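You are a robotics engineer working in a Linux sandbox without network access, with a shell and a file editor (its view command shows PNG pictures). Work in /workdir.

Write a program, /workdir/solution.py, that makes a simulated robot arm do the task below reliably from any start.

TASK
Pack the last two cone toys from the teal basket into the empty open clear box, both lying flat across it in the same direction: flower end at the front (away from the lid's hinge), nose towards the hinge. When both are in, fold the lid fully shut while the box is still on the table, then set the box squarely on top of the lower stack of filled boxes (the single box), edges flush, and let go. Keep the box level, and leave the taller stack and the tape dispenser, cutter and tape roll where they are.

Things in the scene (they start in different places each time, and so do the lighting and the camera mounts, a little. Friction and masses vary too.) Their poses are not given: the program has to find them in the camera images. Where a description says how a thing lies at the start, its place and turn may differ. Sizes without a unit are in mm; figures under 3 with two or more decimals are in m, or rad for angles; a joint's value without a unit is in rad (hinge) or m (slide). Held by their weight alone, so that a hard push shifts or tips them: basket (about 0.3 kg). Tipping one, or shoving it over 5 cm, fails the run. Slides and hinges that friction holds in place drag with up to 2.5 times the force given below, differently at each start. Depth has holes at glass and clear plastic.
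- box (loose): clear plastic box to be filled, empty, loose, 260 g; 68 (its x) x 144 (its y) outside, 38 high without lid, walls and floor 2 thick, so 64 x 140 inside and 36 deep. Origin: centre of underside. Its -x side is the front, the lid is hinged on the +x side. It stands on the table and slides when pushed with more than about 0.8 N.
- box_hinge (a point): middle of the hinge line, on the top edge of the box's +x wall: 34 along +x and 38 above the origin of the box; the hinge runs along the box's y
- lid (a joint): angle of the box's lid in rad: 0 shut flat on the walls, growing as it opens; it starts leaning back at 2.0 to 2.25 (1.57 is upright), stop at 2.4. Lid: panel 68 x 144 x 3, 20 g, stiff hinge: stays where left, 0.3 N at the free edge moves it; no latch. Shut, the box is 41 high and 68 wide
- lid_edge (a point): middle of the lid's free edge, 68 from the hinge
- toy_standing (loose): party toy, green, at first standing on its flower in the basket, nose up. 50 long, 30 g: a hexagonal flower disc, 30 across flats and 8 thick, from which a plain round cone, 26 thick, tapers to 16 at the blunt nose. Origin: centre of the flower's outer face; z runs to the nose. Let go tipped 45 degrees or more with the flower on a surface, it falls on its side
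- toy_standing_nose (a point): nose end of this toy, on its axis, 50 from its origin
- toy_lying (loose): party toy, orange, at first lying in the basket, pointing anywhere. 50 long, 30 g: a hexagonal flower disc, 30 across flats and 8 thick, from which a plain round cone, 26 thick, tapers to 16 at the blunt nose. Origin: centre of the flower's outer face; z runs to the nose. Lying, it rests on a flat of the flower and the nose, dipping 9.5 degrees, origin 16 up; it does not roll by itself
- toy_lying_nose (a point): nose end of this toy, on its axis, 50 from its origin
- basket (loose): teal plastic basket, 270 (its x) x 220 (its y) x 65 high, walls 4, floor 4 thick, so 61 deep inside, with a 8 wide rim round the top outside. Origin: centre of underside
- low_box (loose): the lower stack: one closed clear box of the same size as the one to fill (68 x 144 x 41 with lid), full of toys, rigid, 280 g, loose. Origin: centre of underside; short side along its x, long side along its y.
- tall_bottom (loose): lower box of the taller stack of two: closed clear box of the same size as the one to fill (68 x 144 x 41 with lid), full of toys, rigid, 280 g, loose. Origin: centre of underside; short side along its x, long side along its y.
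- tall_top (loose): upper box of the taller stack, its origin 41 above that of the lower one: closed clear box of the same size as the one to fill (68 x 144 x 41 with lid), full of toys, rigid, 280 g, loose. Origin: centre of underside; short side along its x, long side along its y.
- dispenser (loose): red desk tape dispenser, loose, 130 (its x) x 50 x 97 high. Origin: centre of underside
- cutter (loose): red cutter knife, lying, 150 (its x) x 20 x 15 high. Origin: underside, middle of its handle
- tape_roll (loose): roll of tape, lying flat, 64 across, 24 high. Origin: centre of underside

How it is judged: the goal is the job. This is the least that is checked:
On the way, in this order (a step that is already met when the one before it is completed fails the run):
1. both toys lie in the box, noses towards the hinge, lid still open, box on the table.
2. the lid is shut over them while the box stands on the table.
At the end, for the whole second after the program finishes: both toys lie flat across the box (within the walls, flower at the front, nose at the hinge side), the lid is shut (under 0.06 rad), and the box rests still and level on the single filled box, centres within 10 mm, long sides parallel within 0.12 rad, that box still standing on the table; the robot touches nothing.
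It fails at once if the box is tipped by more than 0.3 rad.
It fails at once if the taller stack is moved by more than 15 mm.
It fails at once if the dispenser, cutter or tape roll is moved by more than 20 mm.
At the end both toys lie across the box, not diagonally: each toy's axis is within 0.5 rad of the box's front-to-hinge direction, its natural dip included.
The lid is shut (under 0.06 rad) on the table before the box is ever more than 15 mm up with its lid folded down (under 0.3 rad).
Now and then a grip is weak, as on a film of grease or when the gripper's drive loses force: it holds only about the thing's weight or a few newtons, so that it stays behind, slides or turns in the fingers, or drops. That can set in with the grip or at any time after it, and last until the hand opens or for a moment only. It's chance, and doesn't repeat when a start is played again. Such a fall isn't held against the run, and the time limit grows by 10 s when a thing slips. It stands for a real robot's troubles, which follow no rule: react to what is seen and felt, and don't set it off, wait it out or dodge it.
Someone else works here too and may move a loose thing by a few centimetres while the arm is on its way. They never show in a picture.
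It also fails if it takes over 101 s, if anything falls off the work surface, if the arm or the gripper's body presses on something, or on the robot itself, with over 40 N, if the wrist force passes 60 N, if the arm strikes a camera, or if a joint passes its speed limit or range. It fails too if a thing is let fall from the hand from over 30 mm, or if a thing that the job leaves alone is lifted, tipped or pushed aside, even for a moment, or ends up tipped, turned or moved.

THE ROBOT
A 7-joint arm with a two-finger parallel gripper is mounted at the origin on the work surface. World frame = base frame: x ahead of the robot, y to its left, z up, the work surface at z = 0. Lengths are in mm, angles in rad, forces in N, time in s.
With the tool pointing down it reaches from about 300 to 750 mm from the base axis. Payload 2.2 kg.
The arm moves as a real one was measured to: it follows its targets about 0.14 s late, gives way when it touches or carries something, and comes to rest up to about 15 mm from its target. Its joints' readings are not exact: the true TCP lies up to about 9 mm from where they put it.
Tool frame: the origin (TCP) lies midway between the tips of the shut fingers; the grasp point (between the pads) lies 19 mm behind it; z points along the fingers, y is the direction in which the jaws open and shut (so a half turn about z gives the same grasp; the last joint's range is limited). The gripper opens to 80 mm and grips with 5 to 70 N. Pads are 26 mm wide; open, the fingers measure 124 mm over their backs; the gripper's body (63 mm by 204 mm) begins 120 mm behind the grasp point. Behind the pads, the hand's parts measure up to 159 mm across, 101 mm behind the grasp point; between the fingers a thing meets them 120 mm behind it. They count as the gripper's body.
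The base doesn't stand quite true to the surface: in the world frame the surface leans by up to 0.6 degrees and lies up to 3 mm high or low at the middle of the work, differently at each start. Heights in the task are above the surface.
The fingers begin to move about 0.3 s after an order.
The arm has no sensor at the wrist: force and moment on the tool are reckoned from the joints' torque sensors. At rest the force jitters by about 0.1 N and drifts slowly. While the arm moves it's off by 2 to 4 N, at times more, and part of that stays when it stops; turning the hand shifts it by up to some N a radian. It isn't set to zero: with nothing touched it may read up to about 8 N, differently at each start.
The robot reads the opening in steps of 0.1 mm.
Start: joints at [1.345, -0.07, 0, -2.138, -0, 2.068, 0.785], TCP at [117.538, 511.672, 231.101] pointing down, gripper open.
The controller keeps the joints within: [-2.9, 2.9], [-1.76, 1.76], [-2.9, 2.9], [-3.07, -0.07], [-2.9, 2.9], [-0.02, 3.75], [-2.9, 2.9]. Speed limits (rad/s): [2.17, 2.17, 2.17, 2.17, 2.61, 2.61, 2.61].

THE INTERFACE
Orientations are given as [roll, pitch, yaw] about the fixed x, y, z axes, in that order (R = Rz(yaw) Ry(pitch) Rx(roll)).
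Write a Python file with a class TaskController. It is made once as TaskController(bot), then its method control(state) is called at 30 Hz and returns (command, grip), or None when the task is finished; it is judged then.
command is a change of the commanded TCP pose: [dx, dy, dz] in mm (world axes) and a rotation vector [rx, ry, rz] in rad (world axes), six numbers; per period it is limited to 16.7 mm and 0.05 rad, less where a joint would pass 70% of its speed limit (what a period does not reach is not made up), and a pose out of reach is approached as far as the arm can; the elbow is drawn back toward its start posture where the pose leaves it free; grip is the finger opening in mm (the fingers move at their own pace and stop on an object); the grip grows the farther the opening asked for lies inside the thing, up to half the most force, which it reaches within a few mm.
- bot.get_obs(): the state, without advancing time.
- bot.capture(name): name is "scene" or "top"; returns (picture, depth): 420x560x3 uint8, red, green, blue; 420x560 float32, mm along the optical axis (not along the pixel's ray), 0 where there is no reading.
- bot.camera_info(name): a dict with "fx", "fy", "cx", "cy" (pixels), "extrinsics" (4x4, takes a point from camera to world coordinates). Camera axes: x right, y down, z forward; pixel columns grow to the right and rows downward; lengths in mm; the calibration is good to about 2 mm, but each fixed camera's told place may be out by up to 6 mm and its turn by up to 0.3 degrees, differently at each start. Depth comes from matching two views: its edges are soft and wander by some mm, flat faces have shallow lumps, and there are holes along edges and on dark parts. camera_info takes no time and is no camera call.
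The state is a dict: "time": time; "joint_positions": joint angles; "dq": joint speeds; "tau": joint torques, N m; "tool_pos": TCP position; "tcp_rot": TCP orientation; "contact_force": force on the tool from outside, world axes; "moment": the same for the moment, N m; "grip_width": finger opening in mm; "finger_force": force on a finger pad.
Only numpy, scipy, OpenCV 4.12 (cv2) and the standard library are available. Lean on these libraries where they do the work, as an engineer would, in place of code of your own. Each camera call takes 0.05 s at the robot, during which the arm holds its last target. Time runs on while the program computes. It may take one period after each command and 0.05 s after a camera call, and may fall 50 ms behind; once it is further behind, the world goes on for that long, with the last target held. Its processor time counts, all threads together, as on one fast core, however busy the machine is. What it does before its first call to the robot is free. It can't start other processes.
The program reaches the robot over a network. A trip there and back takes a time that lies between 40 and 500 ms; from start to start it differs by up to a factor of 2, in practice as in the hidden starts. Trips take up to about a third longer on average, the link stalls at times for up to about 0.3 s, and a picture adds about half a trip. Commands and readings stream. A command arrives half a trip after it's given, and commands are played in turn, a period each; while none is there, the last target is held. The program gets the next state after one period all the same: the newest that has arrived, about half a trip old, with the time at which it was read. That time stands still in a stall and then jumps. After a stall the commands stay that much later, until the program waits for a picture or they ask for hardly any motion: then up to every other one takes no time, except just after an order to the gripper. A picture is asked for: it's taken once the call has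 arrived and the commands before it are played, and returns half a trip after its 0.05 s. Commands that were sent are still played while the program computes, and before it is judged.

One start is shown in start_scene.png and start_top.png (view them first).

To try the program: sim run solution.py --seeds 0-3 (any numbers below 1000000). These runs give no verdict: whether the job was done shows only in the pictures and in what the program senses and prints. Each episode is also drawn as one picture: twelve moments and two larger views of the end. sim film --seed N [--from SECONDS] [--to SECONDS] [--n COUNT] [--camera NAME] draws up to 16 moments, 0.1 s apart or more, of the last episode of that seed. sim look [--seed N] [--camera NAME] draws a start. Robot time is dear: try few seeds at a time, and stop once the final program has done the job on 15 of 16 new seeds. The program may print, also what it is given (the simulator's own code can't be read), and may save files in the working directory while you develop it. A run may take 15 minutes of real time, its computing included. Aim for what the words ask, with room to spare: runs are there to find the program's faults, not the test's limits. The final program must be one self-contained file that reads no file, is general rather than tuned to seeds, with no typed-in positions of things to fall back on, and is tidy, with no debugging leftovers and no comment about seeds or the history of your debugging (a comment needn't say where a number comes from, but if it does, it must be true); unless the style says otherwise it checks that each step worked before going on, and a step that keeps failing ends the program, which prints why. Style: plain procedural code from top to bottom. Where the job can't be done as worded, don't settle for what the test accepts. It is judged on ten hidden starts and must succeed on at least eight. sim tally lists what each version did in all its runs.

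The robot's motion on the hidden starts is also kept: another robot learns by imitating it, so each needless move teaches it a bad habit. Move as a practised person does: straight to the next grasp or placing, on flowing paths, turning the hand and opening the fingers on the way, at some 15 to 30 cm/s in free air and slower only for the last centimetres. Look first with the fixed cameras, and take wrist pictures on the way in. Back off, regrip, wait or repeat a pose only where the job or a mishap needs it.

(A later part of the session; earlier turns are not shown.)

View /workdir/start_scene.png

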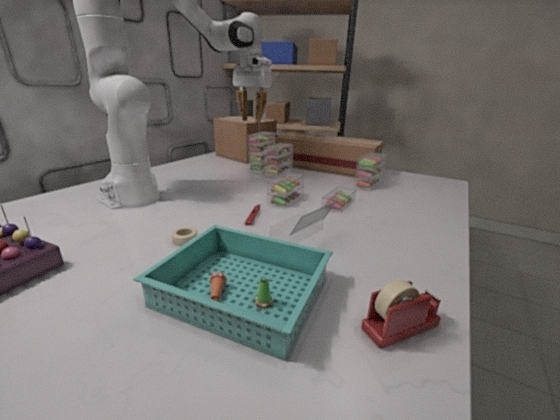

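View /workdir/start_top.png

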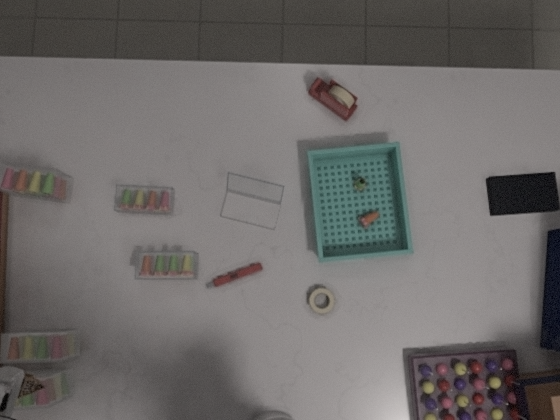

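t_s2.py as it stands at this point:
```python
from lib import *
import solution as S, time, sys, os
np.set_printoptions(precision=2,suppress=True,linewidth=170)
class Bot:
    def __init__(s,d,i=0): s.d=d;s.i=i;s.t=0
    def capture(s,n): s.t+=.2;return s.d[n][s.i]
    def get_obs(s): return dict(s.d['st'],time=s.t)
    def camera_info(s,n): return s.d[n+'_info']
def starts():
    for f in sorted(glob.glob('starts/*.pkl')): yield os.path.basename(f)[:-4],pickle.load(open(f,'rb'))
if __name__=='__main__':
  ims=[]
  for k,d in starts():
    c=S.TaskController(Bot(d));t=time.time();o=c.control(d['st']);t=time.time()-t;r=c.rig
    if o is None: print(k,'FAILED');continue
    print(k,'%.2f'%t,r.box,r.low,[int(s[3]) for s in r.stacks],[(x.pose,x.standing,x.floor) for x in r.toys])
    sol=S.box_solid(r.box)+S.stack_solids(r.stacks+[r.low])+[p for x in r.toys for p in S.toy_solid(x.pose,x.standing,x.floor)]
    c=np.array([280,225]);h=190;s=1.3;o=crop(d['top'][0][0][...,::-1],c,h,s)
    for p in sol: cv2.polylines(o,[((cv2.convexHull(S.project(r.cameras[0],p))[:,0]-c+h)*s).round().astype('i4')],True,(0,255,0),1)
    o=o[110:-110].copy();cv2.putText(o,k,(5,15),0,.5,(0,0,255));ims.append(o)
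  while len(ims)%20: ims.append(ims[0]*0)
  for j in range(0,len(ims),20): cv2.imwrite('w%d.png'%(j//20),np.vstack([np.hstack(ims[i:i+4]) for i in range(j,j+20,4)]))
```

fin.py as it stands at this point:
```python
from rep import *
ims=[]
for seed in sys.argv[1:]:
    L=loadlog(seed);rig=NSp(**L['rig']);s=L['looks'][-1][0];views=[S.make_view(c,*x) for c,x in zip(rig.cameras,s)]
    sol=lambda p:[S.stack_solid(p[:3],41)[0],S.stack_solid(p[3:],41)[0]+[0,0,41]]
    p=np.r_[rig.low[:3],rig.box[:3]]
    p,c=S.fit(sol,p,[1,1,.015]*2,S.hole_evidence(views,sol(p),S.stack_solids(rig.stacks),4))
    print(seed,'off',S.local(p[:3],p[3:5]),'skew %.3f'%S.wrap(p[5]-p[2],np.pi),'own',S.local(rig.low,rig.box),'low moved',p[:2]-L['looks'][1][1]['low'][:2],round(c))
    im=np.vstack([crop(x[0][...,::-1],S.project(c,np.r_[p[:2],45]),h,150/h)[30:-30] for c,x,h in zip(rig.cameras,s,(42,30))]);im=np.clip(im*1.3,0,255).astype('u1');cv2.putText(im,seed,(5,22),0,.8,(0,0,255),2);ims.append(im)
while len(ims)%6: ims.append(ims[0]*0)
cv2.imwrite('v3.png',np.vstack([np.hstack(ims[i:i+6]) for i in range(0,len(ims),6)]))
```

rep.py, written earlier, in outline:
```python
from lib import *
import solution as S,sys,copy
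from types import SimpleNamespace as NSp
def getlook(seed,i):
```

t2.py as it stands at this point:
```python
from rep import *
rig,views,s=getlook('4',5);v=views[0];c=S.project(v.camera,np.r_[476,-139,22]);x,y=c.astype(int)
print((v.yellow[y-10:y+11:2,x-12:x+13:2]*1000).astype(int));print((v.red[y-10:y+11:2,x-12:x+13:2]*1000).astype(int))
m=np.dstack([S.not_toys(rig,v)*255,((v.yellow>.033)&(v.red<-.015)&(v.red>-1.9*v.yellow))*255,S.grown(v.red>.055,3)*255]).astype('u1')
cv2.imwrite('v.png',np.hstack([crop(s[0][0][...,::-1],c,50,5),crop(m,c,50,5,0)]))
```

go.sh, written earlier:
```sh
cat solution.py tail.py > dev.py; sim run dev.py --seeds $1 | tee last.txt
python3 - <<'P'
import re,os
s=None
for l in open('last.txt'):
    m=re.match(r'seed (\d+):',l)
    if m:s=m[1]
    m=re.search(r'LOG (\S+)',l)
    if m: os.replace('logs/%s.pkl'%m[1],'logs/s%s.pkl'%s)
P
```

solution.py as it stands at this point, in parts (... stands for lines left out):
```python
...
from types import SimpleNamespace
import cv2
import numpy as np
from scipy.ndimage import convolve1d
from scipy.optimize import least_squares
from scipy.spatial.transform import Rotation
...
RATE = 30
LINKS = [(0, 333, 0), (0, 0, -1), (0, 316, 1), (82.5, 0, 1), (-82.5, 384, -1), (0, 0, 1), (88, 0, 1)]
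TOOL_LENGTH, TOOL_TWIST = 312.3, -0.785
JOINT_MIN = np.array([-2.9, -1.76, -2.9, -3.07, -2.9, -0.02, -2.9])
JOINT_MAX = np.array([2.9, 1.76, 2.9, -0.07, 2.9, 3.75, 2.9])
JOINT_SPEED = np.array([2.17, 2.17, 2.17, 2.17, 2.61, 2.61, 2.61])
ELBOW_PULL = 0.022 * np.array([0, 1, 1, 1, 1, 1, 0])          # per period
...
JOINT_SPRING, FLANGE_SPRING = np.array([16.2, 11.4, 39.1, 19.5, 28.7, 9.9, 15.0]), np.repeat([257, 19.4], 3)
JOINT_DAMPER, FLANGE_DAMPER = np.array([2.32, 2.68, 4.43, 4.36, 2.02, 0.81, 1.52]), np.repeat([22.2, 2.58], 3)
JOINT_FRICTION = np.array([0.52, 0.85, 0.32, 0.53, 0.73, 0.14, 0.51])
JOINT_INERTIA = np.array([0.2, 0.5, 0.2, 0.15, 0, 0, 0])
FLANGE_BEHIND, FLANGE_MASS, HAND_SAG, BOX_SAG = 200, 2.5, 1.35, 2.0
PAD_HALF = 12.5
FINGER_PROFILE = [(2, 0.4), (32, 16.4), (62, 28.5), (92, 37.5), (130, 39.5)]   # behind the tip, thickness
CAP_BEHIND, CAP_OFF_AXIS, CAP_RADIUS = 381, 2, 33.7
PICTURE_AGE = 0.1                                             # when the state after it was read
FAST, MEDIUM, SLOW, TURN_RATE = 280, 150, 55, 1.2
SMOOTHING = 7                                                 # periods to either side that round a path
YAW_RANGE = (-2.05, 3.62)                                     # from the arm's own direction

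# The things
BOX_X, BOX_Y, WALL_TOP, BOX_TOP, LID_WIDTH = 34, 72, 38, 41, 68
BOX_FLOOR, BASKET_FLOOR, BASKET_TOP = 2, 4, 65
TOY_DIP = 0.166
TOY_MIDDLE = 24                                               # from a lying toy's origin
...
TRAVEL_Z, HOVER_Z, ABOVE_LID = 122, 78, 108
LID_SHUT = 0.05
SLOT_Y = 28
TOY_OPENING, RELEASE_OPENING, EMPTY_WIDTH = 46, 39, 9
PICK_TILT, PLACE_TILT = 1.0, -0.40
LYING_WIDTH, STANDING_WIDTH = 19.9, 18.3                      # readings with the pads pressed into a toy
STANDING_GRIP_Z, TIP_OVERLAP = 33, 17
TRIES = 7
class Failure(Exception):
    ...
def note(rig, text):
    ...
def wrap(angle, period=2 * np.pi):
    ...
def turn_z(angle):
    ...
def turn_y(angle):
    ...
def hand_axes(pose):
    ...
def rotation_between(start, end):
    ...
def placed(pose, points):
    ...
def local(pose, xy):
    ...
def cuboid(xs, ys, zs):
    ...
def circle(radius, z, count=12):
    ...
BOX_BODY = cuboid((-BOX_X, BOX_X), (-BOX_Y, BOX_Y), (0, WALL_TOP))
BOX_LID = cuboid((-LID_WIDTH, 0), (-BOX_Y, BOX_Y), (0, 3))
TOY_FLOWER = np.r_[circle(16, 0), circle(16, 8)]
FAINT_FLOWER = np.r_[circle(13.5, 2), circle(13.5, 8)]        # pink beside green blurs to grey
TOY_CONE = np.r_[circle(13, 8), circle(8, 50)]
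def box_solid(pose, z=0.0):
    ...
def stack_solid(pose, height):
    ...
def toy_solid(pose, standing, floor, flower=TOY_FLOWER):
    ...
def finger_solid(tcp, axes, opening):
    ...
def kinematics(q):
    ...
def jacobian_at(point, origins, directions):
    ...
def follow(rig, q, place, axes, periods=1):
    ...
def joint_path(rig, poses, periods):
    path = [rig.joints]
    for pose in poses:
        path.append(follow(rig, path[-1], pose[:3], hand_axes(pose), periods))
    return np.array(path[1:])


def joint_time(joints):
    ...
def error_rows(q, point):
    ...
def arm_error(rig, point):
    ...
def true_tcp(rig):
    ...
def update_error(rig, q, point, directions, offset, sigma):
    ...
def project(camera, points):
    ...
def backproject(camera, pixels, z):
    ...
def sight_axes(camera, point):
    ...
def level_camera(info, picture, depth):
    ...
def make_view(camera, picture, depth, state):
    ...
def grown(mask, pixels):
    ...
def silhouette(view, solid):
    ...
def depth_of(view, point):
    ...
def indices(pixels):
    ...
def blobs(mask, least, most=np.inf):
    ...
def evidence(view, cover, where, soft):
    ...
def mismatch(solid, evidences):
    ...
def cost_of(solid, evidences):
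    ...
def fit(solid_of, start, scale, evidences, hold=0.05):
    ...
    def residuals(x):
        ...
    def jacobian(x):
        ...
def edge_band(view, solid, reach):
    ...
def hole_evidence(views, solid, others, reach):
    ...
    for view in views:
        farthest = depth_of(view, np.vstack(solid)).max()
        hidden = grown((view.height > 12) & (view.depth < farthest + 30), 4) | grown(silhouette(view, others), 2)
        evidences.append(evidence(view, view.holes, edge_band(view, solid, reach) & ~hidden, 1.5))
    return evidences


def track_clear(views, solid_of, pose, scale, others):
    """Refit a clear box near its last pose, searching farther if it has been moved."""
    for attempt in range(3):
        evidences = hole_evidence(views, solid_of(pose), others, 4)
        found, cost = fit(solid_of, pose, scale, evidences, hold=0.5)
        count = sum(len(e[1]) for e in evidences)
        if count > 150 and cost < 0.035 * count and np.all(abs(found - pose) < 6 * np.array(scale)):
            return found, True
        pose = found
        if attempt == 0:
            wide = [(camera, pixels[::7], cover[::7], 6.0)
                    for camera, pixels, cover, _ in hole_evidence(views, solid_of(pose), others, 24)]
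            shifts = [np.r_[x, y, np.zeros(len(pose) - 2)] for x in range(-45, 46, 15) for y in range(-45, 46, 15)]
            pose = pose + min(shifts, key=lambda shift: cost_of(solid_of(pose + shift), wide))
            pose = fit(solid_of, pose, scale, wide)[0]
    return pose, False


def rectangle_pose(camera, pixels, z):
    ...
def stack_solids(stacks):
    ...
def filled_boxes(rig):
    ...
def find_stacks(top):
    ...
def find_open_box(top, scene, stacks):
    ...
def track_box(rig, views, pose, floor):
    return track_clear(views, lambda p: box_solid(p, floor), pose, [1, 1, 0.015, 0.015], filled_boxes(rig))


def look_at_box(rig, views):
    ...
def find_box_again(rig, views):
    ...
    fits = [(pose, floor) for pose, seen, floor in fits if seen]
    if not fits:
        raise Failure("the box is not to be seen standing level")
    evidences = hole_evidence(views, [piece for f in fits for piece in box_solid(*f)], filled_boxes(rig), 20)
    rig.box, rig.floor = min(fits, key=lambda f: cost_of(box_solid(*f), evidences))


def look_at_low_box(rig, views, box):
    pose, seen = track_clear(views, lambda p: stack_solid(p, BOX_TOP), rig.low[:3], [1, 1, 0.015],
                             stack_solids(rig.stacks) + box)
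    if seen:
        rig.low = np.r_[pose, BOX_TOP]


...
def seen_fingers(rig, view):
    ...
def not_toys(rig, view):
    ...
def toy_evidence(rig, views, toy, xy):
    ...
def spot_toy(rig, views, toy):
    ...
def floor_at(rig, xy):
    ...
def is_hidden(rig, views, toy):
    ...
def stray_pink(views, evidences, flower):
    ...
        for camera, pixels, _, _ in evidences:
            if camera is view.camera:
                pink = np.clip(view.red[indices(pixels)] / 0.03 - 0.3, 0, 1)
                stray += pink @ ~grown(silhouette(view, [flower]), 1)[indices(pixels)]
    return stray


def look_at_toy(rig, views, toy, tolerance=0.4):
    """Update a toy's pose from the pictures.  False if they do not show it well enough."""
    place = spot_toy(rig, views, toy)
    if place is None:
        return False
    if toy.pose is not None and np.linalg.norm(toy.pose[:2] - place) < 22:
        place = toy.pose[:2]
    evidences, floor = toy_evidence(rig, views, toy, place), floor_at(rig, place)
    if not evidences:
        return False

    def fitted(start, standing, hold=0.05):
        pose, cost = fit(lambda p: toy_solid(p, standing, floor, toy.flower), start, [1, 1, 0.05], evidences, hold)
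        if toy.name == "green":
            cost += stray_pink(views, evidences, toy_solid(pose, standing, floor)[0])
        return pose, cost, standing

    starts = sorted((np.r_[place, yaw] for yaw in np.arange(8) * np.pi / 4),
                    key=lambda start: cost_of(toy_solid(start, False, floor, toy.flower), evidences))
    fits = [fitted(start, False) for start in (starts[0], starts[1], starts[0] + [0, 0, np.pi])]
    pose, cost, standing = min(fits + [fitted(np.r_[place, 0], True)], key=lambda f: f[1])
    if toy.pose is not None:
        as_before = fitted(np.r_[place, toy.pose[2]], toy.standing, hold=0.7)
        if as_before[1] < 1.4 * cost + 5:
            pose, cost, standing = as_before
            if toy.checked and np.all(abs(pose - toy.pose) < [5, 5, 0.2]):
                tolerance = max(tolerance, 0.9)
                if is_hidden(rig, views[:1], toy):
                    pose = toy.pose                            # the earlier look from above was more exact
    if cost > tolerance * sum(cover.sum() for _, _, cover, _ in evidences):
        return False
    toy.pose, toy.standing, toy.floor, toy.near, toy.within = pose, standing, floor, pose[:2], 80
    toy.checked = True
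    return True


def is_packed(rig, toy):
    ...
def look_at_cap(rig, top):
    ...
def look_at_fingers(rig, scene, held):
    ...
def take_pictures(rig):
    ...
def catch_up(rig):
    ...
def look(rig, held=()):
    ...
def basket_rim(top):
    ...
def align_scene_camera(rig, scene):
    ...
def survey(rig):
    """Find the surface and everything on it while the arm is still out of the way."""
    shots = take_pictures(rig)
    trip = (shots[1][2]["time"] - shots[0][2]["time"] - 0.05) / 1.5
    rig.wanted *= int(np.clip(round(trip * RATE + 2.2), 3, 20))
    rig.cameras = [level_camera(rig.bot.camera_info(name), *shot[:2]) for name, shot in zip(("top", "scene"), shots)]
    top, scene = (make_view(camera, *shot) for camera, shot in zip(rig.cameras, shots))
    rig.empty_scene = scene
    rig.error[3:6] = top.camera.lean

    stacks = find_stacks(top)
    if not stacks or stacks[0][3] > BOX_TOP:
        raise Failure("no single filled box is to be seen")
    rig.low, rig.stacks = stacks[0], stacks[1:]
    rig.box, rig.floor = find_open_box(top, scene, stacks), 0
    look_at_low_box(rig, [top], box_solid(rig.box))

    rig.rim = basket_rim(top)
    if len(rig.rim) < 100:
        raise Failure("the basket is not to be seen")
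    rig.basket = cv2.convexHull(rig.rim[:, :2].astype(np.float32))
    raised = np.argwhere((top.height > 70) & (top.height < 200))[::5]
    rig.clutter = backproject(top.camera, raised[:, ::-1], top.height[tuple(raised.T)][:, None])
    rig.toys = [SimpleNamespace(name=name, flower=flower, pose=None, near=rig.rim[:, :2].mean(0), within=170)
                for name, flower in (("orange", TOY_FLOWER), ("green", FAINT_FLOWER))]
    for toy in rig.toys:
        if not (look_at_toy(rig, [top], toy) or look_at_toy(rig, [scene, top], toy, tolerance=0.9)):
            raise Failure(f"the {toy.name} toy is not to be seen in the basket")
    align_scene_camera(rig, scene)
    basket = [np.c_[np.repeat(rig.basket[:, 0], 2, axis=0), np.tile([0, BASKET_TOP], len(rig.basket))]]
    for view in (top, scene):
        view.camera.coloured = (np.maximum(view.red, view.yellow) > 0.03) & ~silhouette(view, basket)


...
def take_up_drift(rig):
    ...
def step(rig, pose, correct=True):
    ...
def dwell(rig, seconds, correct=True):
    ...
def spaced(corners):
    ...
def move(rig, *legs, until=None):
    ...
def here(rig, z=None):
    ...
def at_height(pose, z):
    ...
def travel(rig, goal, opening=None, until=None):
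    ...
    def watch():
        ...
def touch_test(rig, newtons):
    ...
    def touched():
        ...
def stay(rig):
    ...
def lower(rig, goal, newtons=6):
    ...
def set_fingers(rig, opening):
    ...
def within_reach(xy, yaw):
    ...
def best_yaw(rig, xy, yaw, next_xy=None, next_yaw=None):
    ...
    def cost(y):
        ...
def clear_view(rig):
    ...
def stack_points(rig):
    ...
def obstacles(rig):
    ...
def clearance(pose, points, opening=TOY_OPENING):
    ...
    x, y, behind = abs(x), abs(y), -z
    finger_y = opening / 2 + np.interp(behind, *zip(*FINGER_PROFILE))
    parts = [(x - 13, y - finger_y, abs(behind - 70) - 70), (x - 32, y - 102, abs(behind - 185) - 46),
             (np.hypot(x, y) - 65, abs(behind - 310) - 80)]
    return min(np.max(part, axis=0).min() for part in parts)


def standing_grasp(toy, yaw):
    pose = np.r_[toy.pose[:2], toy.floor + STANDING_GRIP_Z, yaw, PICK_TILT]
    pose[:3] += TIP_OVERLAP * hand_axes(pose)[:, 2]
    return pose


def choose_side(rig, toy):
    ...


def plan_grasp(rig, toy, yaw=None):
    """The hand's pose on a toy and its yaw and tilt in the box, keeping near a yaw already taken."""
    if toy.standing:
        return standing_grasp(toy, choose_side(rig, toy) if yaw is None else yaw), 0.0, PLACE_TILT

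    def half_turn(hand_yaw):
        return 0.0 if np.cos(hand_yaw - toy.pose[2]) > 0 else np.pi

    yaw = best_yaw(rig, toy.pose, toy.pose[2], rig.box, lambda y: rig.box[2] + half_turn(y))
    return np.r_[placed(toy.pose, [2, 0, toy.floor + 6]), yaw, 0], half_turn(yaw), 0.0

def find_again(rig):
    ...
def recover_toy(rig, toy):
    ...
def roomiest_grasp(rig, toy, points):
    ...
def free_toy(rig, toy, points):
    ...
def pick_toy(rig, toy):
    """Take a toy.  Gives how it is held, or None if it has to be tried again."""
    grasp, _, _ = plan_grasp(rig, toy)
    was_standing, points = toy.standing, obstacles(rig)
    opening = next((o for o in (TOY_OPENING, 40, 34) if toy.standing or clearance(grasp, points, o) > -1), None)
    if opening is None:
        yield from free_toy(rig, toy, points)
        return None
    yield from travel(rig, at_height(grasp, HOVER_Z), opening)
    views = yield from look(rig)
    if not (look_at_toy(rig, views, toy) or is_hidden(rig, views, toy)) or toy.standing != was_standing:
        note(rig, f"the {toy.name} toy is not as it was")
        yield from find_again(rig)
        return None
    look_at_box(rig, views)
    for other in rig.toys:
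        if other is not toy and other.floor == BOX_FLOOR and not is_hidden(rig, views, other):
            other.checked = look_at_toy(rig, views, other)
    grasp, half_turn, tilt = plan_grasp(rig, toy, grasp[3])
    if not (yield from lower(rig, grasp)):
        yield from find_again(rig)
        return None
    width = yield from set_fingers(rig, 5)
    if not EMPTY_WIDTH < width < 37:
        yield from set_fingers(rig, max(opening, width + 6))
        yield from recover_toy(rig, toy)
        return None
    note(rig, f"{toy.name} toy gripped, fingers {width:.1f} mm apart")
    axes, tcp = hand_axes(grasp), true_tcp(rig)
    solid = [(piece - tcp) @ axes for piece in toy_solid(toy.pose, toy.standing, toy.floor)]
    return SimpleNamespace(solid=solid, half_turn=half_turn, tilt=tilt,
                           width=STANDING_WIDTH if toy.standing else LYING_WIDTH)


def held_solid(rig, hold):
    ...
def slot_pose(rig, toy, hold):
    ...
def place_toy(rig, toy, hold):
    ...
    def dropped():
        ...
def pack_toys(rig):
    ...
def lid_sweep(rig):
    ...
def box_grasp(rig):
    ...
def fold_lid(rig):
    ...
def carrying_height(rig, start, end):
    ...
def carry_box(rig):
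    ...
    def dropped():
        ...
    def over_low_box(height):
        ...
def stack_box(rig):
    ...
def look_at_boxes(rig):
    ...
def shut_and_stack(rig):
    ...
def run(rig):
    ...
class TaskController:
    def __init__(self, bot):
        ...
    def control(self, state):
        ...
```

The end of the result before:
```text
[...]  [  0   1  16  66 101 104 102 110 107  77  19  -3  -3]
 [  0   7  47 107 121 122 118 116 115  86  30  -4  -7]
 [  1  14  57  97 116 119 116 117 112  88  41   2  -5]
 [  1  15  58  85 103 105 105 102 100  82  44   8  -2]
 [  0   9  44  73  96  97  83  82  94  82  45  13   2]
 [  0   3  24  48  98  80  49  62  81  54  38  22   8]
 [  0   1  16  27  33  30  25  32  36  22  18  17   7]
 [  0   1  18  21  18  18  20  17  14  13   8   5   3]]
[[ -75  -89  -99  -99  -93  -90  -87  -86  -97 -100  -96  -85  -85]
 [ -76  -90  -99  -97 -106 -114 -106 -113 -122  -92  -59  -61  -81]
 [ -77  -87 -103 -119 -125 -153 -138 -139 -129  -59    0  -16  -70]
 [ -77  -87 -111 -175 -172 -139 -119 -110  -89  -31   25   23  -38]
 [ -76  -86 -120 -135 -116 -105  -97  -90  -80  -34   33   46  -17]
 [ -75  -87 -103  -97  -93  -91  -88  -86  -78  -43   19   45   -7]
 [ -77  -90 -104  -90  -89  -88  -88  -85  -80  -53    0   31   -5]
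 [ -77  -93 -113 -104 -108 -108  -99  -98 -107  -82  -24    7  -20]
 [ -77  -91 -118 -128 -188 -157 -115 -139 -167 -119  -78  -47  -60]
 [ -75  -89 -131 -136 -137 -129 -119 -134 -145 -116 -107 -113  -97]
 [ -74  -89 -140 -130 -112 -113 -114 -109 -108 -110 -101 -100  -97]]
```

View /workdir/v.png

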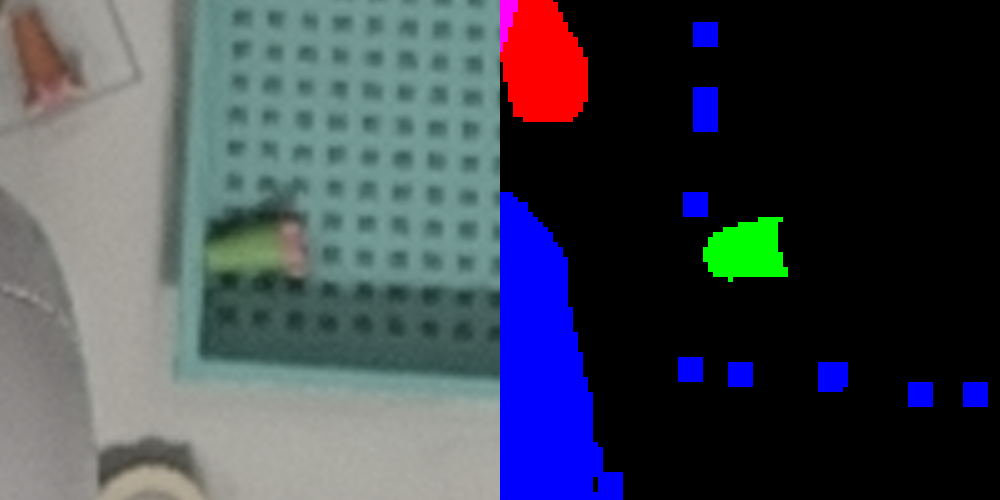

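```bash
cd /workdir && cp solution.py sol_v5.py && python3 - <<'P'
s=open('solution.py').read()
def rep(a,b):
    global s
    assert s.count(a)==1,a
    s=s.replace(a,b)
rep(s[s.index('def standing_grasp'):s.index('    def half_turn(hand_yaw)')],'''def standing_grasp(toy, yaw, tilt):
    pose = np.r_[toy.pose[:2], toy.floor + STANDING_GRIP_Z, yaw, tilt]
    pose[:3] += TIP_OVERLAP * hand_axes(pose)[:, 2]
    return pose


def choose_side(rig, toy):
    """The grasp on a standing toy with room for the tilted hand, easy joints and least motion."""
    points = obstacles(rig)
    points = points[np.linalg.norm(points[:, :2] - toy.pose[:2], axis=1) < 420]
    choices = []
    for half_turn, tilt in ((0, PICK_TILT), (np.pi, -PICK_TILT)):
        in_box = rig.box[2] + half_turn
        for yaw in in_box + np.arange(-2.4, 2.41, 0.3):
            if abs(within_reach(toy.pose, yaw) - yaw) + abs(within_reach(rig.box, in_box) - in_box) > 0:
                continue
            grasp = standing_grasp(toy, yaw, tilt)
            way = np.linspace(here(rig, TRAVEL_Z), at_height(grasp, TRAVEL_Z), 12)
            joints = joint_path(rig, np.r_[way, [grasp] * 5], np.r_[[6] * 12, [12] * 5])
            margin = np.minimum(joints - JOINT_MIN, JOINT_MAX - joints).min()
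            stretch = max(0, joints[:, 3].max() + 1.0) + max(0, joints[:, 5].max() - 2.95)  # a straight elbow or wrist
            miss = np.linalg.norm(kinematics(joints[-1])[0] - grasp[:3])
            choices.append((joint_time(joints).sum() + abs(yaw - in_box) / TURN_RATE + 10 * stretch + 0.2 * miss
                            + 0.5 * max(0, 8 - clearance(grasp, points)) + 20 * max(0, 0.3 - margin), grasp))
    return min(choices, key=lambda choice: choice[0])[1]


def plan_grasp(rig, toy, before=None):
    """The hand's pose on a toy, and its turn and tilt in the box; a standing toy keeps the side it had before."""
    if toy.standing:
        grasp = choose_side(rig, toy) if before is None else standing_grasp(toy, *before[3:])
        return (grasp, 0.0, PLACE_TILT) if grasp[4] > 0 else (grasp, np.pi, -PLACE_TILT)

''')
rep('''    for pose in poses:
        path.append(follow(rig, path[-1], pose[:3], hand_axes(pose), periods))
''','''    for pose, count in zip(poses, np.broadcast_to(periods, len(poses))):
        path.append(follow(rig, path[-1], pose[:3], hand_axes(pose), count))
''')
rep("plan_grasp(rig, toy, grasp[3])","plan_grasp(rig, toy, grasp)")
open('solution.py','w').write(s)
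P
cat > t_kin.py <<'P'
import importlib,sys
from t_s2 import *
S=importlib.import_module(sys.argv[1])
def look(rig,held=()):
    yield from S.dwell(rig,.1)
    return []
real={k:getattr(S,k) for k in('look_at_toy','look_at_low_box','track_clear')}
S.look=look;S.look_at_box=lambda *a:True;S.is_hidden=lambda *a:False;S.note=lambda *a:None
cs=S.choose_side;info={}
def choose(rig,toy):
    t=time.time();g=cs(rig,toy);info['cpu']=time.time()-t
    gg=g if np.ndim(g) else S.standing_grasp(toy,g);info['g']=gg[3:];info['cl']=S.clearance(gg,S.obstacles(rig));return g
S.choose_side=choose;T=[];bad=0
for k,d in starts():
    vars(S).update(real);c=S.TaskController(Bot(d));st=dict(d['st']);c.control(st);r=c.rig
    S.look_at_toy=lambda *a,**k:True;S.look_at_low_box=lambda *a:None;S.track_clear=lambda v,f,p,*a:(p,True)
    J=[];w=80;t=0
    while 1:
        t+=1/30;goal={5:19,50:68}.get(r.grip,r.grip);w+=np.clip(goal-w,-2,2);J.append(r.joints)
        st=dict(st,time=t,tool_pos=r.pose[:3].copy(),tcp_rot=Rot.from_matrix(S.hand_axes(r.pose)).as_euler('xyz'),joint_positions=r.joints,grip_width=w);r.drift*=0
        if c.control(st) is None or t>100:break
    J=np.array(J);m=np.minimum(J-S.JOINT_MIN,S.JOINT_MAX-J);v=(abs(np.diff(J,axis=0))*30/S.JOINT_SPEED).max()
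    flag=m.min()<.15 or J[:,5].max()>3.05 or v>.6 or info['cl']<3 or J[:,3].max()>-.8;bad+=flag;T.append(t)
    if flag or len(sys.argv)>2: print(k,'t %.1f margin %.2f j%d j6 %.2f j4 %.2f v %.2f'%(t,m.min(),m.min(0).argmin()+1,J[:,5].max(),J[:,3].max(),v),info['g'],'cl %.0f cpu %.2f'%(info['cl'],info['cpu']),'*'*int(flag))
print(np.mean(T),bad)
P
export OMP_NUM_THREADS=1 OPENBLAS_NUM_THREADS=1; python3 t_kin.py sol_v5; echo; python3 t_kin.py solution all
```

```text
3488_134 t 36.9 margin 0.05 j7 j6 2.66 j4 -1.25 v 0.46 [1.46 1.  ] cl 8 cpu 0.03 *
3519_139 t 32.8 margin 0.10 j7 j6 2.64 j4 -1.42 v 0.46 [2.14 1.  ] cl 8 cpu 0.03 *
3633_337 t 34.7 margin 0.43 j4 j6 2.77 j4 -1.36 v 0.46 [1.46 1.  ] cl 2 cpu 0.03 *
3666_-258 t 34.6 margin 0.37 j4 j6 2.85 j4 -1.38 v 0.46 [1.34 1.  ] cl 3 cpu 0.03 *
3709_160 t 34.5 margin 0.10 j7 j6 2.76 j4 -1.49 v 0.47 [1.73 1.  ] cl 8 cpu 0.03 *
3711_-44 t 35.9 margin 0.07 j7 j6 2.59 j4 -1.62 v 0.46 [1.57 1.  ] cl 8 cpu 0.03 *
3755_-18 t 35.0 margin 0.13 j7 j6 2.83 j4 -1.70 v 0.47 [1.38 1.  ] cl 1 cpu 0.03 *
3811_-98 t 33.7 margin 0.08 j7 j6 2.97 j4 -1.50 v 0.49 [0.11 1.  ] cl 8 cpu 0.03 *
3900_-36 t 32.7 margin -0.50 j7 j6 2.82 j4 -1.12 v 0.47 [-1.49  1.  ] cl 8 cpu 0.03 *
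3910_242 t 34.4 margin 0.10 j7 j6 2.78 j4 -1.30 v 0.47 [0.48 1.  ] cl 8 cpu 0.03 *
3936_45 t 33.6 margin 0.11 j7 j6 2.61 j4 -1.24 v 0.46 [1.83 1.  ] cl 8 cpu 0.03 *
old10 t 32.9 margin 0.07 j7 j6 2.58 j4 -1.41 v 0.46 [1.73 1.  ] cl 8 cpu 0.03 *
old7 t 33.1 margin 0.09 j7 j6 2.90 j4 -1.59 v 0.48 [0.29 1.  ] cl 8 cpu 0.03 *
v100 t 33.2 margin 0.06 j7 j6 2.57 j4 -0.93 v 0.46 [0.86 1.  ] cl 8 cpu 0.03 *
v101 t 32.5 margin -0.56 j7 j6 2.77 j4 -1.29 v 0.46 [-1.35  1.  ] cl 8 cpu 0.03 *
v102 t 32.2 margin 0.07 j7 j6 2.58 j4 -1.45 v 0.46 [1.73 1.  ] cl 8 cpu 0.03 *
v105 t 33.3 margin 0.08 j7 j6 2.59 j4 -1.20 v 0.47 [1.58 1.  ] cl 9 cpu 0.03 *
33.417241379311 17

3488_134 t 34.9 margin 0.05 j7 j6 2.55 j4 -1.25 v 0.46 [ 1.01 -1.  ] cl 8 cpu 0.06 *
3490_108 t 32.0 margin 0.32 j4 j6 2.70 j4 -1.85 v 0.47 [0.37 1.  ] cl 5 cpu 0.05 
3519_139 t 32.8 margin 0.10 j7 j6 2.64 j4 -1.49 v 0.46 [1.84 1.  ] cl 8 cpu 0.05 *
3522_294 t 34.4 margin 0.24 j7 j6 3.03 j4 -1.14 v 0.54 [-0.09  1.  ] cl 8 cpu 0.06 
3565_-39 t 32.0 margin 0.27 j4 j6 2.85 j4 -1.47 v 0.48 [0.53 1.  ] cl 9 cpu 0.06 
3568_84 t 31.8 margin 0.22 j7 j6 2.89 j4 -1.79 v 0.50 [0.29 1.  ] cl 8 cpu 0.06 
3582_-13 t 33.9 margin 0.24 j7 j6 2.91 j4 -1.16 v 0.50 [0.17 1.  ] cl 8 cpu 0.06 
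3606_227 t 31.7 margin 0.29 j4 j6 2.76 j4 -1.56 v 0.46 [ 1.68 -1.  ] cl 8 cpu 0.06 
3625_-15 t 36.0 margin 0.16 j7 j6 2.69 j4 -1.22 v 0.46 [0.39 1.  ] cl 8 cpu 0.05 
3631_152 t 33.4 margin 0.34 j7 j6 2.67 j4 -1.04 v 0.46 [ 1.31 -1.  ] cl 8 cpu 0.05 
3633_337 t 32.8 margin 0.48 j4 j6 2.68 j4 -1.19 v 0.46 [ 0.7 -1. ] cl 8 cpu 0.06 
3647_140 t 33.3 margin 0.29 j7 j6 2.52 j4 -1.38 v 0.46 [1.38 1.  ] cl 8 cpu 0.06 
3663_11 t 33.3 margin 0.30 j4 j6 2.85 j4 -1.82 v 0.48 [0.44 1.  ] cl 8 cpu 0.06 
3664_123 t 31.3 margin 0.19 j7 j6 2.87 j4 -1.57 v 0.48 [0.4 1. ] cl 9 cpu 0.06 
3666_-258 t 31.6 margin 0.37 j4 j6 2.65 j4 -1.62 v 0.46 [ 1.19 -1.  ] cl 8 cpu 0.06 
3690_174 t 33.2 margin 0.33 j4 j6 2.49 j4 -1.27 v 0.46 [1.6 1. ] cl 8 cpu 0.06 
3691_-282 t 33.6 margin 0.24 j7 j6 2.88 j4 -1.36 v 0.47 [0.23 1.  ] cl 8 cpu 0.06 
3702_38 t 32.4 margin 0.32 j4 j6 2.91 j4 -1.19 v 0.50 [0.32 1.  ] cl 8 cpu 0.06 
3709_160 t 31.5 margin 0.33 j4 j6 2.66 j4 -1.49 v 0.46 [ 1.27 -1.  ] cl 8 cpu 0.06 
3711_-44 t 34.8 margin 0.20 j7 j6 2.65 j4 -1.75 v 0.46 [ 1.11 -1.  ] cl 8 cpu 0.06 
3721_85 t 34.2 margin 0.31 j4 j6 2.70 j4 -1.78 v 0.46 [0.51 1.  ] cl 8 cpu 0.06 
3730_170 t 33.3 margin 0.20 j7 j6 2.56 j4 -1.16 v 0.47 [1.75 1.  ] cl 8 cpu 0.05 
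3736_138 t 32.8 margin 0.30 j4 j6 2.71 j4 -1.17 v 0.46 [ 1.52 -1.  ] cl 8 cpu 0.06 
3755_-18 t 32.8 margin 0.33 j4 j6 2.62 j4 -1.70 v 0.46 [ 1.22 -1.  ] cl 8 cpu 0.06 
3755_327 t 33.5 margin 0.32 j4 j6 2.98 j4 -1.86 v 0.53 [-0.06  1.  ] cl 8 cpu 0.06 
3790_162 t 35.0 margin 0.33 j7 j6 2.73 j4 -1.39 v 0.47 [0.39 1.  ] cl 8 cpu 0.06 
3803_262 t 32.9 margin 0.27 j4 j6 2.74 j4 -1.59 v 0.46 [ 1.49 -1.  ] cl 8 cpu 0.06 
3811_-98 t 33.7 margin 0.08 j7 j6 2.97 j4 -1.50 v 0.49 [0.11 1.  ] cl 8 cpu 0.06 *
3826_-13 t 33.2 margin 0.34 j4 j6 2.69 j4 -1.96 v 0.46 [ 1.09 -1.  ] cl 8 cpu 0.06 
3874_49 t 31.3 margin 0.34 j4 j6 2.55 j4 -1.58 v 0.46 [ 1.01 -1.  ] cl 8 cpu 0.06 
3895_32 t 32.5 margin 0.40 j4 j6 2.57 j4 -1.19 v 0.46 [ 1.12 -1.  ] cl 8 cpu 0.06 
3897_209 t 33.7 margin 0.35 j4 j6 2.52 j4 -1.46 v 0.46 [1.68 1.  ] cl 8 cpu 0.06 
3900_-36 t 31.9 margin 0.41 j4 j6 2.52 j4 -1.12 v 0.46 [ 1.05 -1.  ] cl 8 cpu 0.06 
3907_-193 t 32.9 margin 0.34 j4 j6 2.65 j4 -1.47 v 0.46 [1.48 1.  ] cl 7 cpu 0.06 
3910_242 t 34.9 margin 0.10 j7 j6 2.91 j4 -1.30 v 0.49 [0.18 1.  ] cl 8 cpu 0.06 *
3923_81 t 32.1 margin 0.21 j7 j6 2.79 j4 -1.67 v 0.48 [0.47 1.  ] cl 8 cpu 0.06 
3929_100 t 33.3 margin 0.28 j4 j6 2.71 j4 -1.66 v 0.46 [0.31 1.  ] cl 8 cpu 0.05 
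3936_45 t 33.8 margin 0.11 j7 j6 2.61 j4 -1.24 v 0.46 [1.53 1.  ] cl 8 cpu 0.06 *
3971_294 t 34.6 margin 0.34 j4 j6 2.79 j4 -1.23 v 0.47 [0.99 1.  ] cl 8 cpu 0.06 
3974_86 t 31.4 margin 0.43 j4 j6 2.75 j4 -1.57 v 0.46 [ 1.76 -1.  ] cl 10 cpu 0.06 
old0 t 32.9 margin 0.16 j7 j6 2.63 j4 -1.54 v 0.46 [2.19 1.  ] cl 8 cpu 0.06 
old1 t 31.6 margin 0.08 j7 j6 2.77 j4 -1.63 v 0.46 [ 1.5 -1. ] cl 9 cpu 0.06 *
old10 t 32.9 margin 0.07 j7 j6 2.58 j4 -1.47 v 0.46 [1.43 1.  ] cl 8 cpu 0.06 *
old11 t 33.2 margin 0.34 j4 j6 2.87 j4 -1.86 v 0.47 [0.23 1.  ] cl 8 cpu 0.06 
old2 t 32.5 margin 0.24 j7 j6 2.51 j4 -1.00 v 0.47 [1.77 1.  ] cl 8 cpu 0.06 
old3 t 32.7 margin 0.33 j4 j6 2.61 j4 -1.10 v 0.46 [ 1.08 -1.  ] cl 8 cpu 0.06 
old4 t 30.2 margin 0.29 j4 j6 2.66 j4 -1.95 v 0.46 [ 1.19 -1.  ] cl 8 cpu 0.06 
old5 t 31.8 margin 0.38 j7 j6 2.62 j4 -1.52 v 0.46 [1.71 1.  ] cl 8 cpu 0.06 
old6 t 32.5 margin 0.31 j4 j6 2.86 j4 -1.60 v 0.48 [0.45 1.  ] cl 8 cpu 0.06 
old7 t 33.1 margin 0.09 j7 j6 2.90 j4 -1.59 v 0.48 [0.29 1.  ] cl 8 cpu 0.06 *
old8 t 33.3 margin 0.27 j4 j6 2.70 j4 -1.34 v 0.46 [ 1.71 -1.  ] cl 8 cpu 0.06 
old9 t 35.6 margin 0.33 j4 j6 2.82 j4 -1.59 v 0.47 [0.24 1.  ] cl 8 cpu 0.06 
v100 t 34.0 margin 0.06 j7 j6 2.77 j4 -1.20 v 0.47 [0.26 1.  ] cl 8 cpu 0.06 *
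v101 t 32.0 margin 0.42 j4 j6 2.50 j4 -1.29 v 0.46 [ 1.2 -1. ] cl 8 cpu 0.06 
v102 t 32.2 margin 0.07 j7 j6 2.58 j4 -1.65 v 0.46 [1.43 1.  ] cl 8 cpu 0.05 *
v103 t 32.2 margin 0.31 j4 j6 2.87 j4 -1.61 v 0.49 [0.44 1.  ] cl 8 cpu 0.06 
v104 t 31.7 margin 0.17 j7 j6 2.83 j4 -1.54 v 0.48 [0.31 1.  ] cl 8 cpu 0.06 
v105 t 31.8 margin 0.43 j7 j6 2.68 j4 -1.54 v 0.46 [ 1.42 -1.  ] cl 8 cpu 0.06 
32.94367816092022 10
```

```bash
cd /workdir && python3 - <<'P'
s=open('solution.py').read()
def rep(a,b):
    global s
    assert s.count(a)==1,a
    s=s.replace(a,b)
rep("YAW_RANGE = (-2.05, 3.62)","YAW_RANGE = (-1.95, 3.52)")
rep('''            if abs(within_reach(toy.pose, yaw) - yaw) + abs(within_reach(rig.box, in_box) - in_box) > 0:
                continue
''','')
rep('''            miss = np.linalg.norm(kinematics(joints[-1])[0] - grasp[:3])
            choices.append((joint_time(joints).sum() + abs(yaw - in_box) / TURN_RATE + 10 * stretch + 0.2 * miss
                            + 0.5 * max(0, 8 - clearance(grasp, points)) + 20 * max(0, 0.3 - margin), grasp))
''','''            miss = np.linalg.norm(kinematics(joints[-1])[0] - grasp[:3])
            beyond = max(0, 0.3 - margin) + 5 * abs(within_reach(rig.box, in_box) - in_box)
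            seconds = joint_time(joints).sum() + abs(yaw - in_box) / TURN_RATE
            tight = max(0, 8 - clearance(grasp, points))
            choices.append((seconds + 20 * beyond + 10 * stretch + 0.2 * miss + 0.5 * tight, grasp))
''')
open('solution.py','w').write(s)
P
export OMP_NUM_THREADS=1 OPENBLAS_NUM_THREADS=1; python3 t_kin.py solution;  bash go.sh 100,101,200-203 | grep -v " obs \|LOG\|printed\|drawn" && python3 fin.py 100 101 200 201 202 203
```

View /workdir/v3.png

```text
3488_134 t 34.9 margin 0.05 j7 j6 2.55 j4 -1.25 v 0.46 [ 1.01 -1.  ] cl 8 cpu 0.08 *
3519_139 t 32.8 margin 0.12 j7 j6 2.64 j4 -1.49 v 0.46 [1.84 1.  ] cl 8 cpu 0.08 *
v100 t 34.0 margin 0.15 j7 j6 2.77 j4 -1.20 v 0.47 [0.26 1.  ] cl 8 cpu 0.08 *
32.94655172413861 3
seed 100: ran (46.1 s, 1.33 s of it while the program computed)
  peaks (forces smoothed over 0.04 s; joint_speed as a share of its limit): {'wrist_N': 9.0, 'joint_speed': 0.49}
      7.5 s  orange toy gripped, fingers 19.5 mm apart
     12.7 s  orange toy laid in the box
     19.6 s  green toy gripped, fingers 16.6 mm apart
     25.6 s  green toy laid in the box
     32.8 s  box on the table, lid at -0.001 rad
     39.5 s  met something 3.1 mm early
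     41.6 s  box on the stack, 0.9 mm off centre and -0.012 rad askew, lid at -0.008 rad
     41.6 s  done
seed 101: ran (43.78 s, 1.36 s of it while the program computed)
  peaks (forces smoothed over 0.04 s; joint_speed as a share of its limit): {'wrist_N': 9.06, 'joint_speed': 0.51}
      7.3 s  orange toy gripped, fingers 19.6 mm apart
     12.8 s  orange toy laid in the box
     18.2 s  green toy gripped, fingers 18.4 mm apart
     24.3 s  green toy laid in the box
     31.5 s  box on the table, lid at 0.001 rad
     36.8 s  met something 3.4 mm early
     38.9 s  box on the stack, 0.2 mm off centre and -0.010 rad askew, lid at -0.003 rad
     38.9 s  done
seed 200: ran (44.43 s, 1.41 s of it while the program computed)
  peaks (forces smoothed over 0.04 s; joint_speed as a share of its limit): {'wrist_N': 8.6, 'joint_speed': 0.5}
      7.0 s  orange toy gripped, fingers 18.8 mm apart
     12.3 s  orange toy laid in the box
     18.7 s  green toy gripped, fingers 18.3 mm apart
     24.8 s  green toy laid in the box
     32.0 s  box on the table, lid at -0.005 rad
     37.4 s  met something 3.5 mm early
     39.7 s  box on the stack, 0.8 mm off centre and -0.009 rad askew, lid at -0.012 rad
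     39.7 s  done
seed 201: ran (43.82 s, 1.18 s of it while the program computed)
  peaks (forces smoothed over 0.04 s; joint_speed as a share of its limit): {'wrist_N': 11.48, 'joint_speed': 0.48}
      7.1 s  orange toy gripped, fingers 19.7 mm apart
     11.8 s  orange toy laid in the box
     17.8 s  green toy gripped, fingers 19.6 mm apart
     23.7 s  green toy laid in the box
     30.4 s  box on the table, lid at -0.008 rad
     37.1 s  met something 8.3 mm early
     39.1 s  box on the stack, 0.9 mm off centre and 0.006 rad askew, lid at -0.000 rad
     39.1 s  done
seed 202: ran (43.54 s, 1.32 s of it while the program computed)
  peaks (forces smoothed over 0.04 s; joint_speed as a share of its limit): {'wrist_N': 10.03, 'joint_speed': 0.49}
      7.3 s  orange toy gripped, fingers 18.8 mm apart
     13.1 s  orange toy laid in the box
     18.8 s  green toy gripped, fingers 18.3 mm apart
     24.6 s  green toy laid in the box
     31.2 s  box on the table, lid at -0.006 rad
     39.4 s  box on the stack, 0.7 mm off centre and -0.006 rad askew, lid at -0.008 rad
     39.4 s  done
seed 203: ran (42.64 s, 1.4 s of it while the program computed)
  peaks (forces smoothed over 0.04 s; joint_speed as a share of its limit): {'wrist_N': 9.26, 'joint_speed': 0.51}; upsets: ['box was moved 23 mm at 9.1 s']
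      6.9 s  orange toy gripped, fingers 18.9 mm apart
     12.6 s  orange toy laid in the box
     19.1 s  green toy gripped, fingers 18.7 mm apart
     25.2 s  green toy laid in the box
     31.7 s  box on the table, lid at -0.007 rad
     36.6 s  met something 5.3 mm early
     38.5 s  box on the stack, 1.1 mm off centre and 0.016 rad askew, lid at -0.003 rad
     38.5 s  done
6 run
100 off [-0.74 -2.19] skew 0.002 own [-0.19 -0.85] low moved [0.18 0.45] 35
101 off [ 0.36 -1.73] skew 0.000 own [0.19 0.1 ] low moved [0.35 0.58] 42
200 off [-0.21  0.6 ] skew 0.012 own [0.61 0.55] low moved [0.38 0.39] 35
201 off [-1.7 -1.8] skew -0.001 own [-0.67  0.63] low moved [0.98 0.35] 33
202 off [-0.63 -0.41] skew -0.005 own [-0.71 -0.08] low moved [ 0.54 -0.05] 35
203 off [-1.33 -0.03] skew 0.015 own [-0.65  0.93] low moved [0.54 0.01] 46
```

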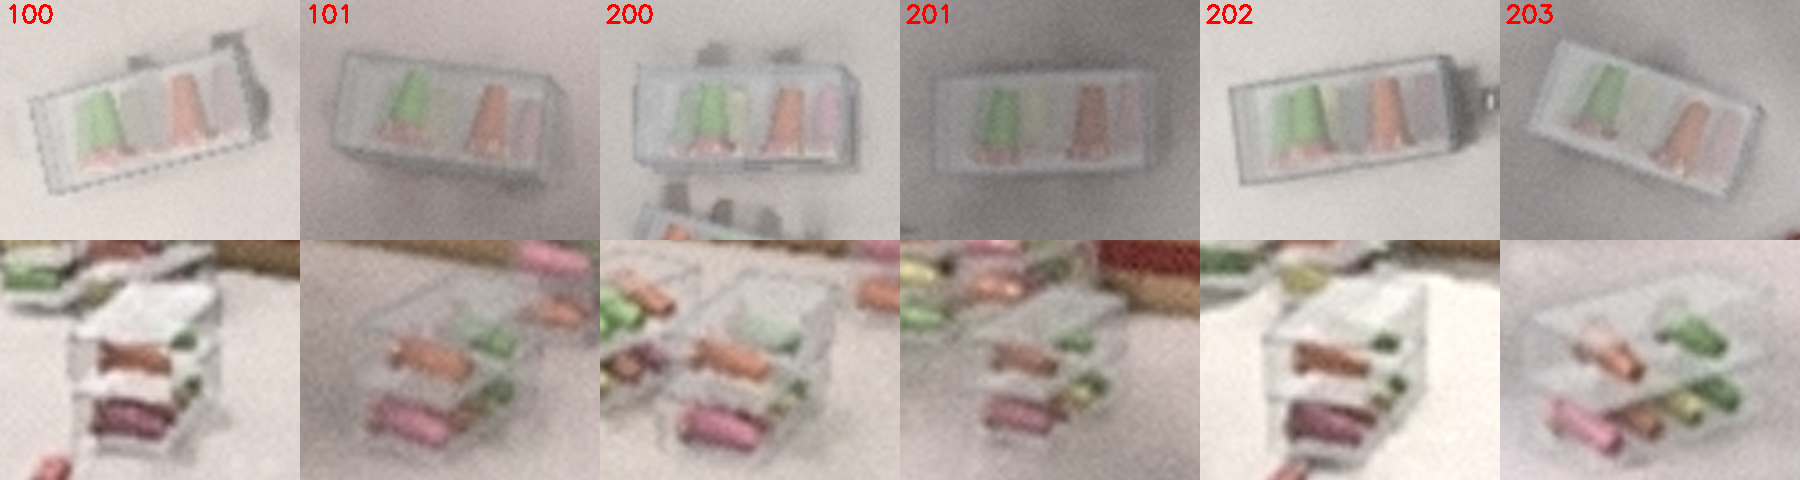

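```bash
cd /workdir && cat > t2.py <<'P'
from rep import *
for seed,a,b in (('201',35.9,38.2),('203',35.9,37.2)):
  L=loadlog(seed)
  for l in L['log'][::2]:
    st=l[0]
    if a<st['time']<b or abs(st['time']-a+3.2)<.5 and seed=='201': print('%.2f'%st['time'],'z %.1f'%(st['tool_pos'][2]+(S.error_rows(st['joint_positions'],st['tool_pos'])@l[5])[2]),'cmd %.1f'%(l[1][2]+(S.error_rows(st['joint_positions'],st['tool_pos'])@l[5])[2]),st['contact_force'],l[3],st['grip_width'])
  print()
P
python3 t2.py; sed -e "s/^for k,d in starts():/for k,d in starts():\n    if k!='3488_134':continue/" -e "s/^print(np.mean(T),bad)/print(J[::25,6],m[:,6].argmin()\/30)/" t_kin.py > t6.py; python3 t6.py solution
```

```text
32.21 z 9.2 cmd 9.1 [-0.11  0.93  1.81] 50 66.155
32.27 z 9.1 cmd 9.4 [0.05 0.78 3.01] 50 66.155
32.34 z 9.2 cmd 10.8 [0.66 0.81 2.39] 50 66.155
32.41 z 9.3 cmd 13.8 [ 1.7   0.56 -2.55] 50 66.155
32.47 z 9.5 cmd 18.8 [ 1.83  1.43 -3.64] 50 66.155
32.54 z 10.8 cmd 25.4 [ 1.02  0.86 -3.3 ] 50 66.155
32.61 z 13.9 cmd 33.1 [ 0.05 -0.01 -5.12] 50 66.155
32.67 z 19.4 cmd 41.1 [ 2.63  1.44 -3.97] 50 66.155
32.73 z 25.9 cmd 49.1 [ 0.75  2.22 -4.94] 50 66.155
32.81 z 35.7 cmd 57.0 [ 0.11  1.07 -4.33] 50 66.155
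32.88 z 44.6 cmd 64.5 [ 0.01  2.91 -4.24] 50 66.155
32.93 z 52.1 cmd 71.2 [ 1.04  1.47 -3.6 ] 50 66.155
33.01 z 61.2 cmd 76.4 [ 1.72  1.45 -3.3 ] 50 66.155
33.08 z 68.6 cmd 79.7 [ 0.74  1.48 -3.42] 50 66.155
33.14 z 75.0 cmd 81.4 [ 1.93  2.21 -2.63] 50 66.155
35.93 z 69.5 cmd 68.8 [-0.26  0.22 -2.85] 50 65.751
36.00 z 68.5 cmd 68.8 [-0.43  0.49 -1.37] 50 65.751
36.53 z 69.6 cmd 70.1 [ 0.07 -0.11 -2.04] 50 65.751
36.59 z 69.6 cmd 69.7 [ 0.23 -0.19 -1.86] 50 65.751
36.66 z 69.6 cmd 68.4 [ 0.09 -0.14 -2.16] 50 65.751
36.73 z 69.7 cmd 66.1 [-0.48  0.99 -2.32] 50 65.751
36.79 z 69.6 cmd 62.9 [-0.17  2.27 -2.09] 50 65.751
36.87 z 68.4 cmd 59.2 [-0.84  1.5  -1.54] 50 65.751
36.92 z 66.2 cmd 55.5 [ 1.    1.49 -0.95] 50 65.751
37.00 z 61.9 cmd 52.3 [ 1.46  1.04 -2.08] 50 65.751
37.06 z 58.1 cmd 49.8 [-1.14  1.66 -1.35] 50 65.751
37.12 z 55.4 cmd 51.1 [-2.3  -0.59  8.75] 50 65.751
37.20 z 55.7 cmd 55.4 [-1.48  0.79  3.45] 50 65.751
37.26 z 55.6 cmd 55.4 [-1.1   0.24  4.19] 80 65.751
37.33 z 56.3 cmd 55.4 [ 0.21  1.66 -3.43] 80 65.751
37.39 z 57.7 cmd 55.4 [-0.92 -0.32 -0.93] 80 65.751
37.46 z 57.2 cmd 55.4 [-0.4   0.32 -0.69] 80 65.751
37.53 z 55.9 cmd 55.4 [-2.26  0.68  0.13] 80 65.751
37.59 z 55.9 cmd 55.4 [-1.87  0.19  0.79] 80 65.751
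37.66 z 55.8 cmd 55.4 [-2.12 -0.41  1.93] 80 67.165
37.73 z 55.7 cmd 55.4 [-0.57  0.44 -0.49] 80 72.013
37.79 z 55.7 cmd 55.4 [-0.68  0.41 -0.28] 80 77.568
37.86 z 55.6 cmd 55.6 [0.09 0.57 0.08] 80 79.386
37.92 z 55.5 cmd 56.5 [0.17 0.79 0.22] 80 79.891
38.00 z 55.5 cmd 59.1 [-0.04  1.08  0.7 ] 80 79.992
38.06 z 55.4 cmd 64.1 [0.3  2.35 0.53] 80 79.992
38.13 z 56.2 cmd 71.5 [-0.64  2.31 -1.52] 80 79.992
38.19 z 58.6 cmd 80.3 [ 0.27  1.94 -0.96] 80 79.992

35.93 z 68.9 cmd 69.5 [-1.94  4.56 -3.03] 50 65.953
36.00 z 68.9 cmd 69.0 [-2.    4.35 -2.97] 50 65.953
36.07 z 68.9 cmd 67.7 [-1.99  4.45 -3.17] 50 65.953
36.13 z 68.9 cmd 65.3 [-2.13  4.24 -2.95] 50 65.953
36.19 z 68.4 cmd 62.0 [-2.2   3.17 -3.07] 50 65.953
36.27 z 66.5 cmd 58.3 [-0.72  2.63 -1.82] 50 65.953
36.33 z 63.5 cmd 54.6 [-1.44  3.01 -0.79] 50 65.953
36.40 z 59.4 cmd 51.5 [-1.54  3.17 -1.74] 50 65.953
36.46 z 55.7 cmd 49.3 [-0.93  2.99 -2.39] 50 65.953
36.53 z 51.9 cmd 47.9 [-5.61  1.4  14.13] 50 65.953
36.60 z 52.4 cmd 49.2 [-0.17  4.36 -0.94] 50 65.953
36.67 z 52.4 cmd 52.4 [-1.46  3.65  0.51] 50 65.953
36.73 z 52.5 cmd 52.4 [-0.96  3.67 -1.29] 80 65.953
36.80 z 53.3 cmd 52.4 [-0.99  4.6  -3.31] 80 65.953
36.87 z 53.7 cmd 52.4 [-1.51  3.73 -1.32] 80 65.953
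36.92 z 52.9 cmd 52.4 [-0.67  3.18 -1.57] 80 65.953
37.00 z 52.4 cmd 52.5 [-1.45  2.52  2.43] 80 65.953
37.07 z 52.4 cmd 52.5 [-1.55  2.45  2.58] 80 65.953
37.13 z 52.4 cmd 52.5 [-0.75  2.73  1.92] 80 68.78099999999999

3488_134 t 34.9 margin 0.05 j7 j6 2.55 j4 -1.25 v 0.46 [ 1.01 -1.  ] cl 8 cpu 0.08 *
[ 0.78  0.3  -0.46 -1.36 -2.32 -2.85 -2.8  -2.76 -2.71 -2.08 -1.1  -0.12  0.8   0.85  0.85  0.87  0.43  0.05  0.13  0.17  0.16 -0.18 -1.15 -2.   -2.18 -2.19 -2.19 -2.19
 -2.22 -2.21 -2.19 -2.19 -1.68 -0.75 -0.68 -0.67 -0.65 -0.62 -0.6  -0.62 -0.64 -0.65] 4.1
```

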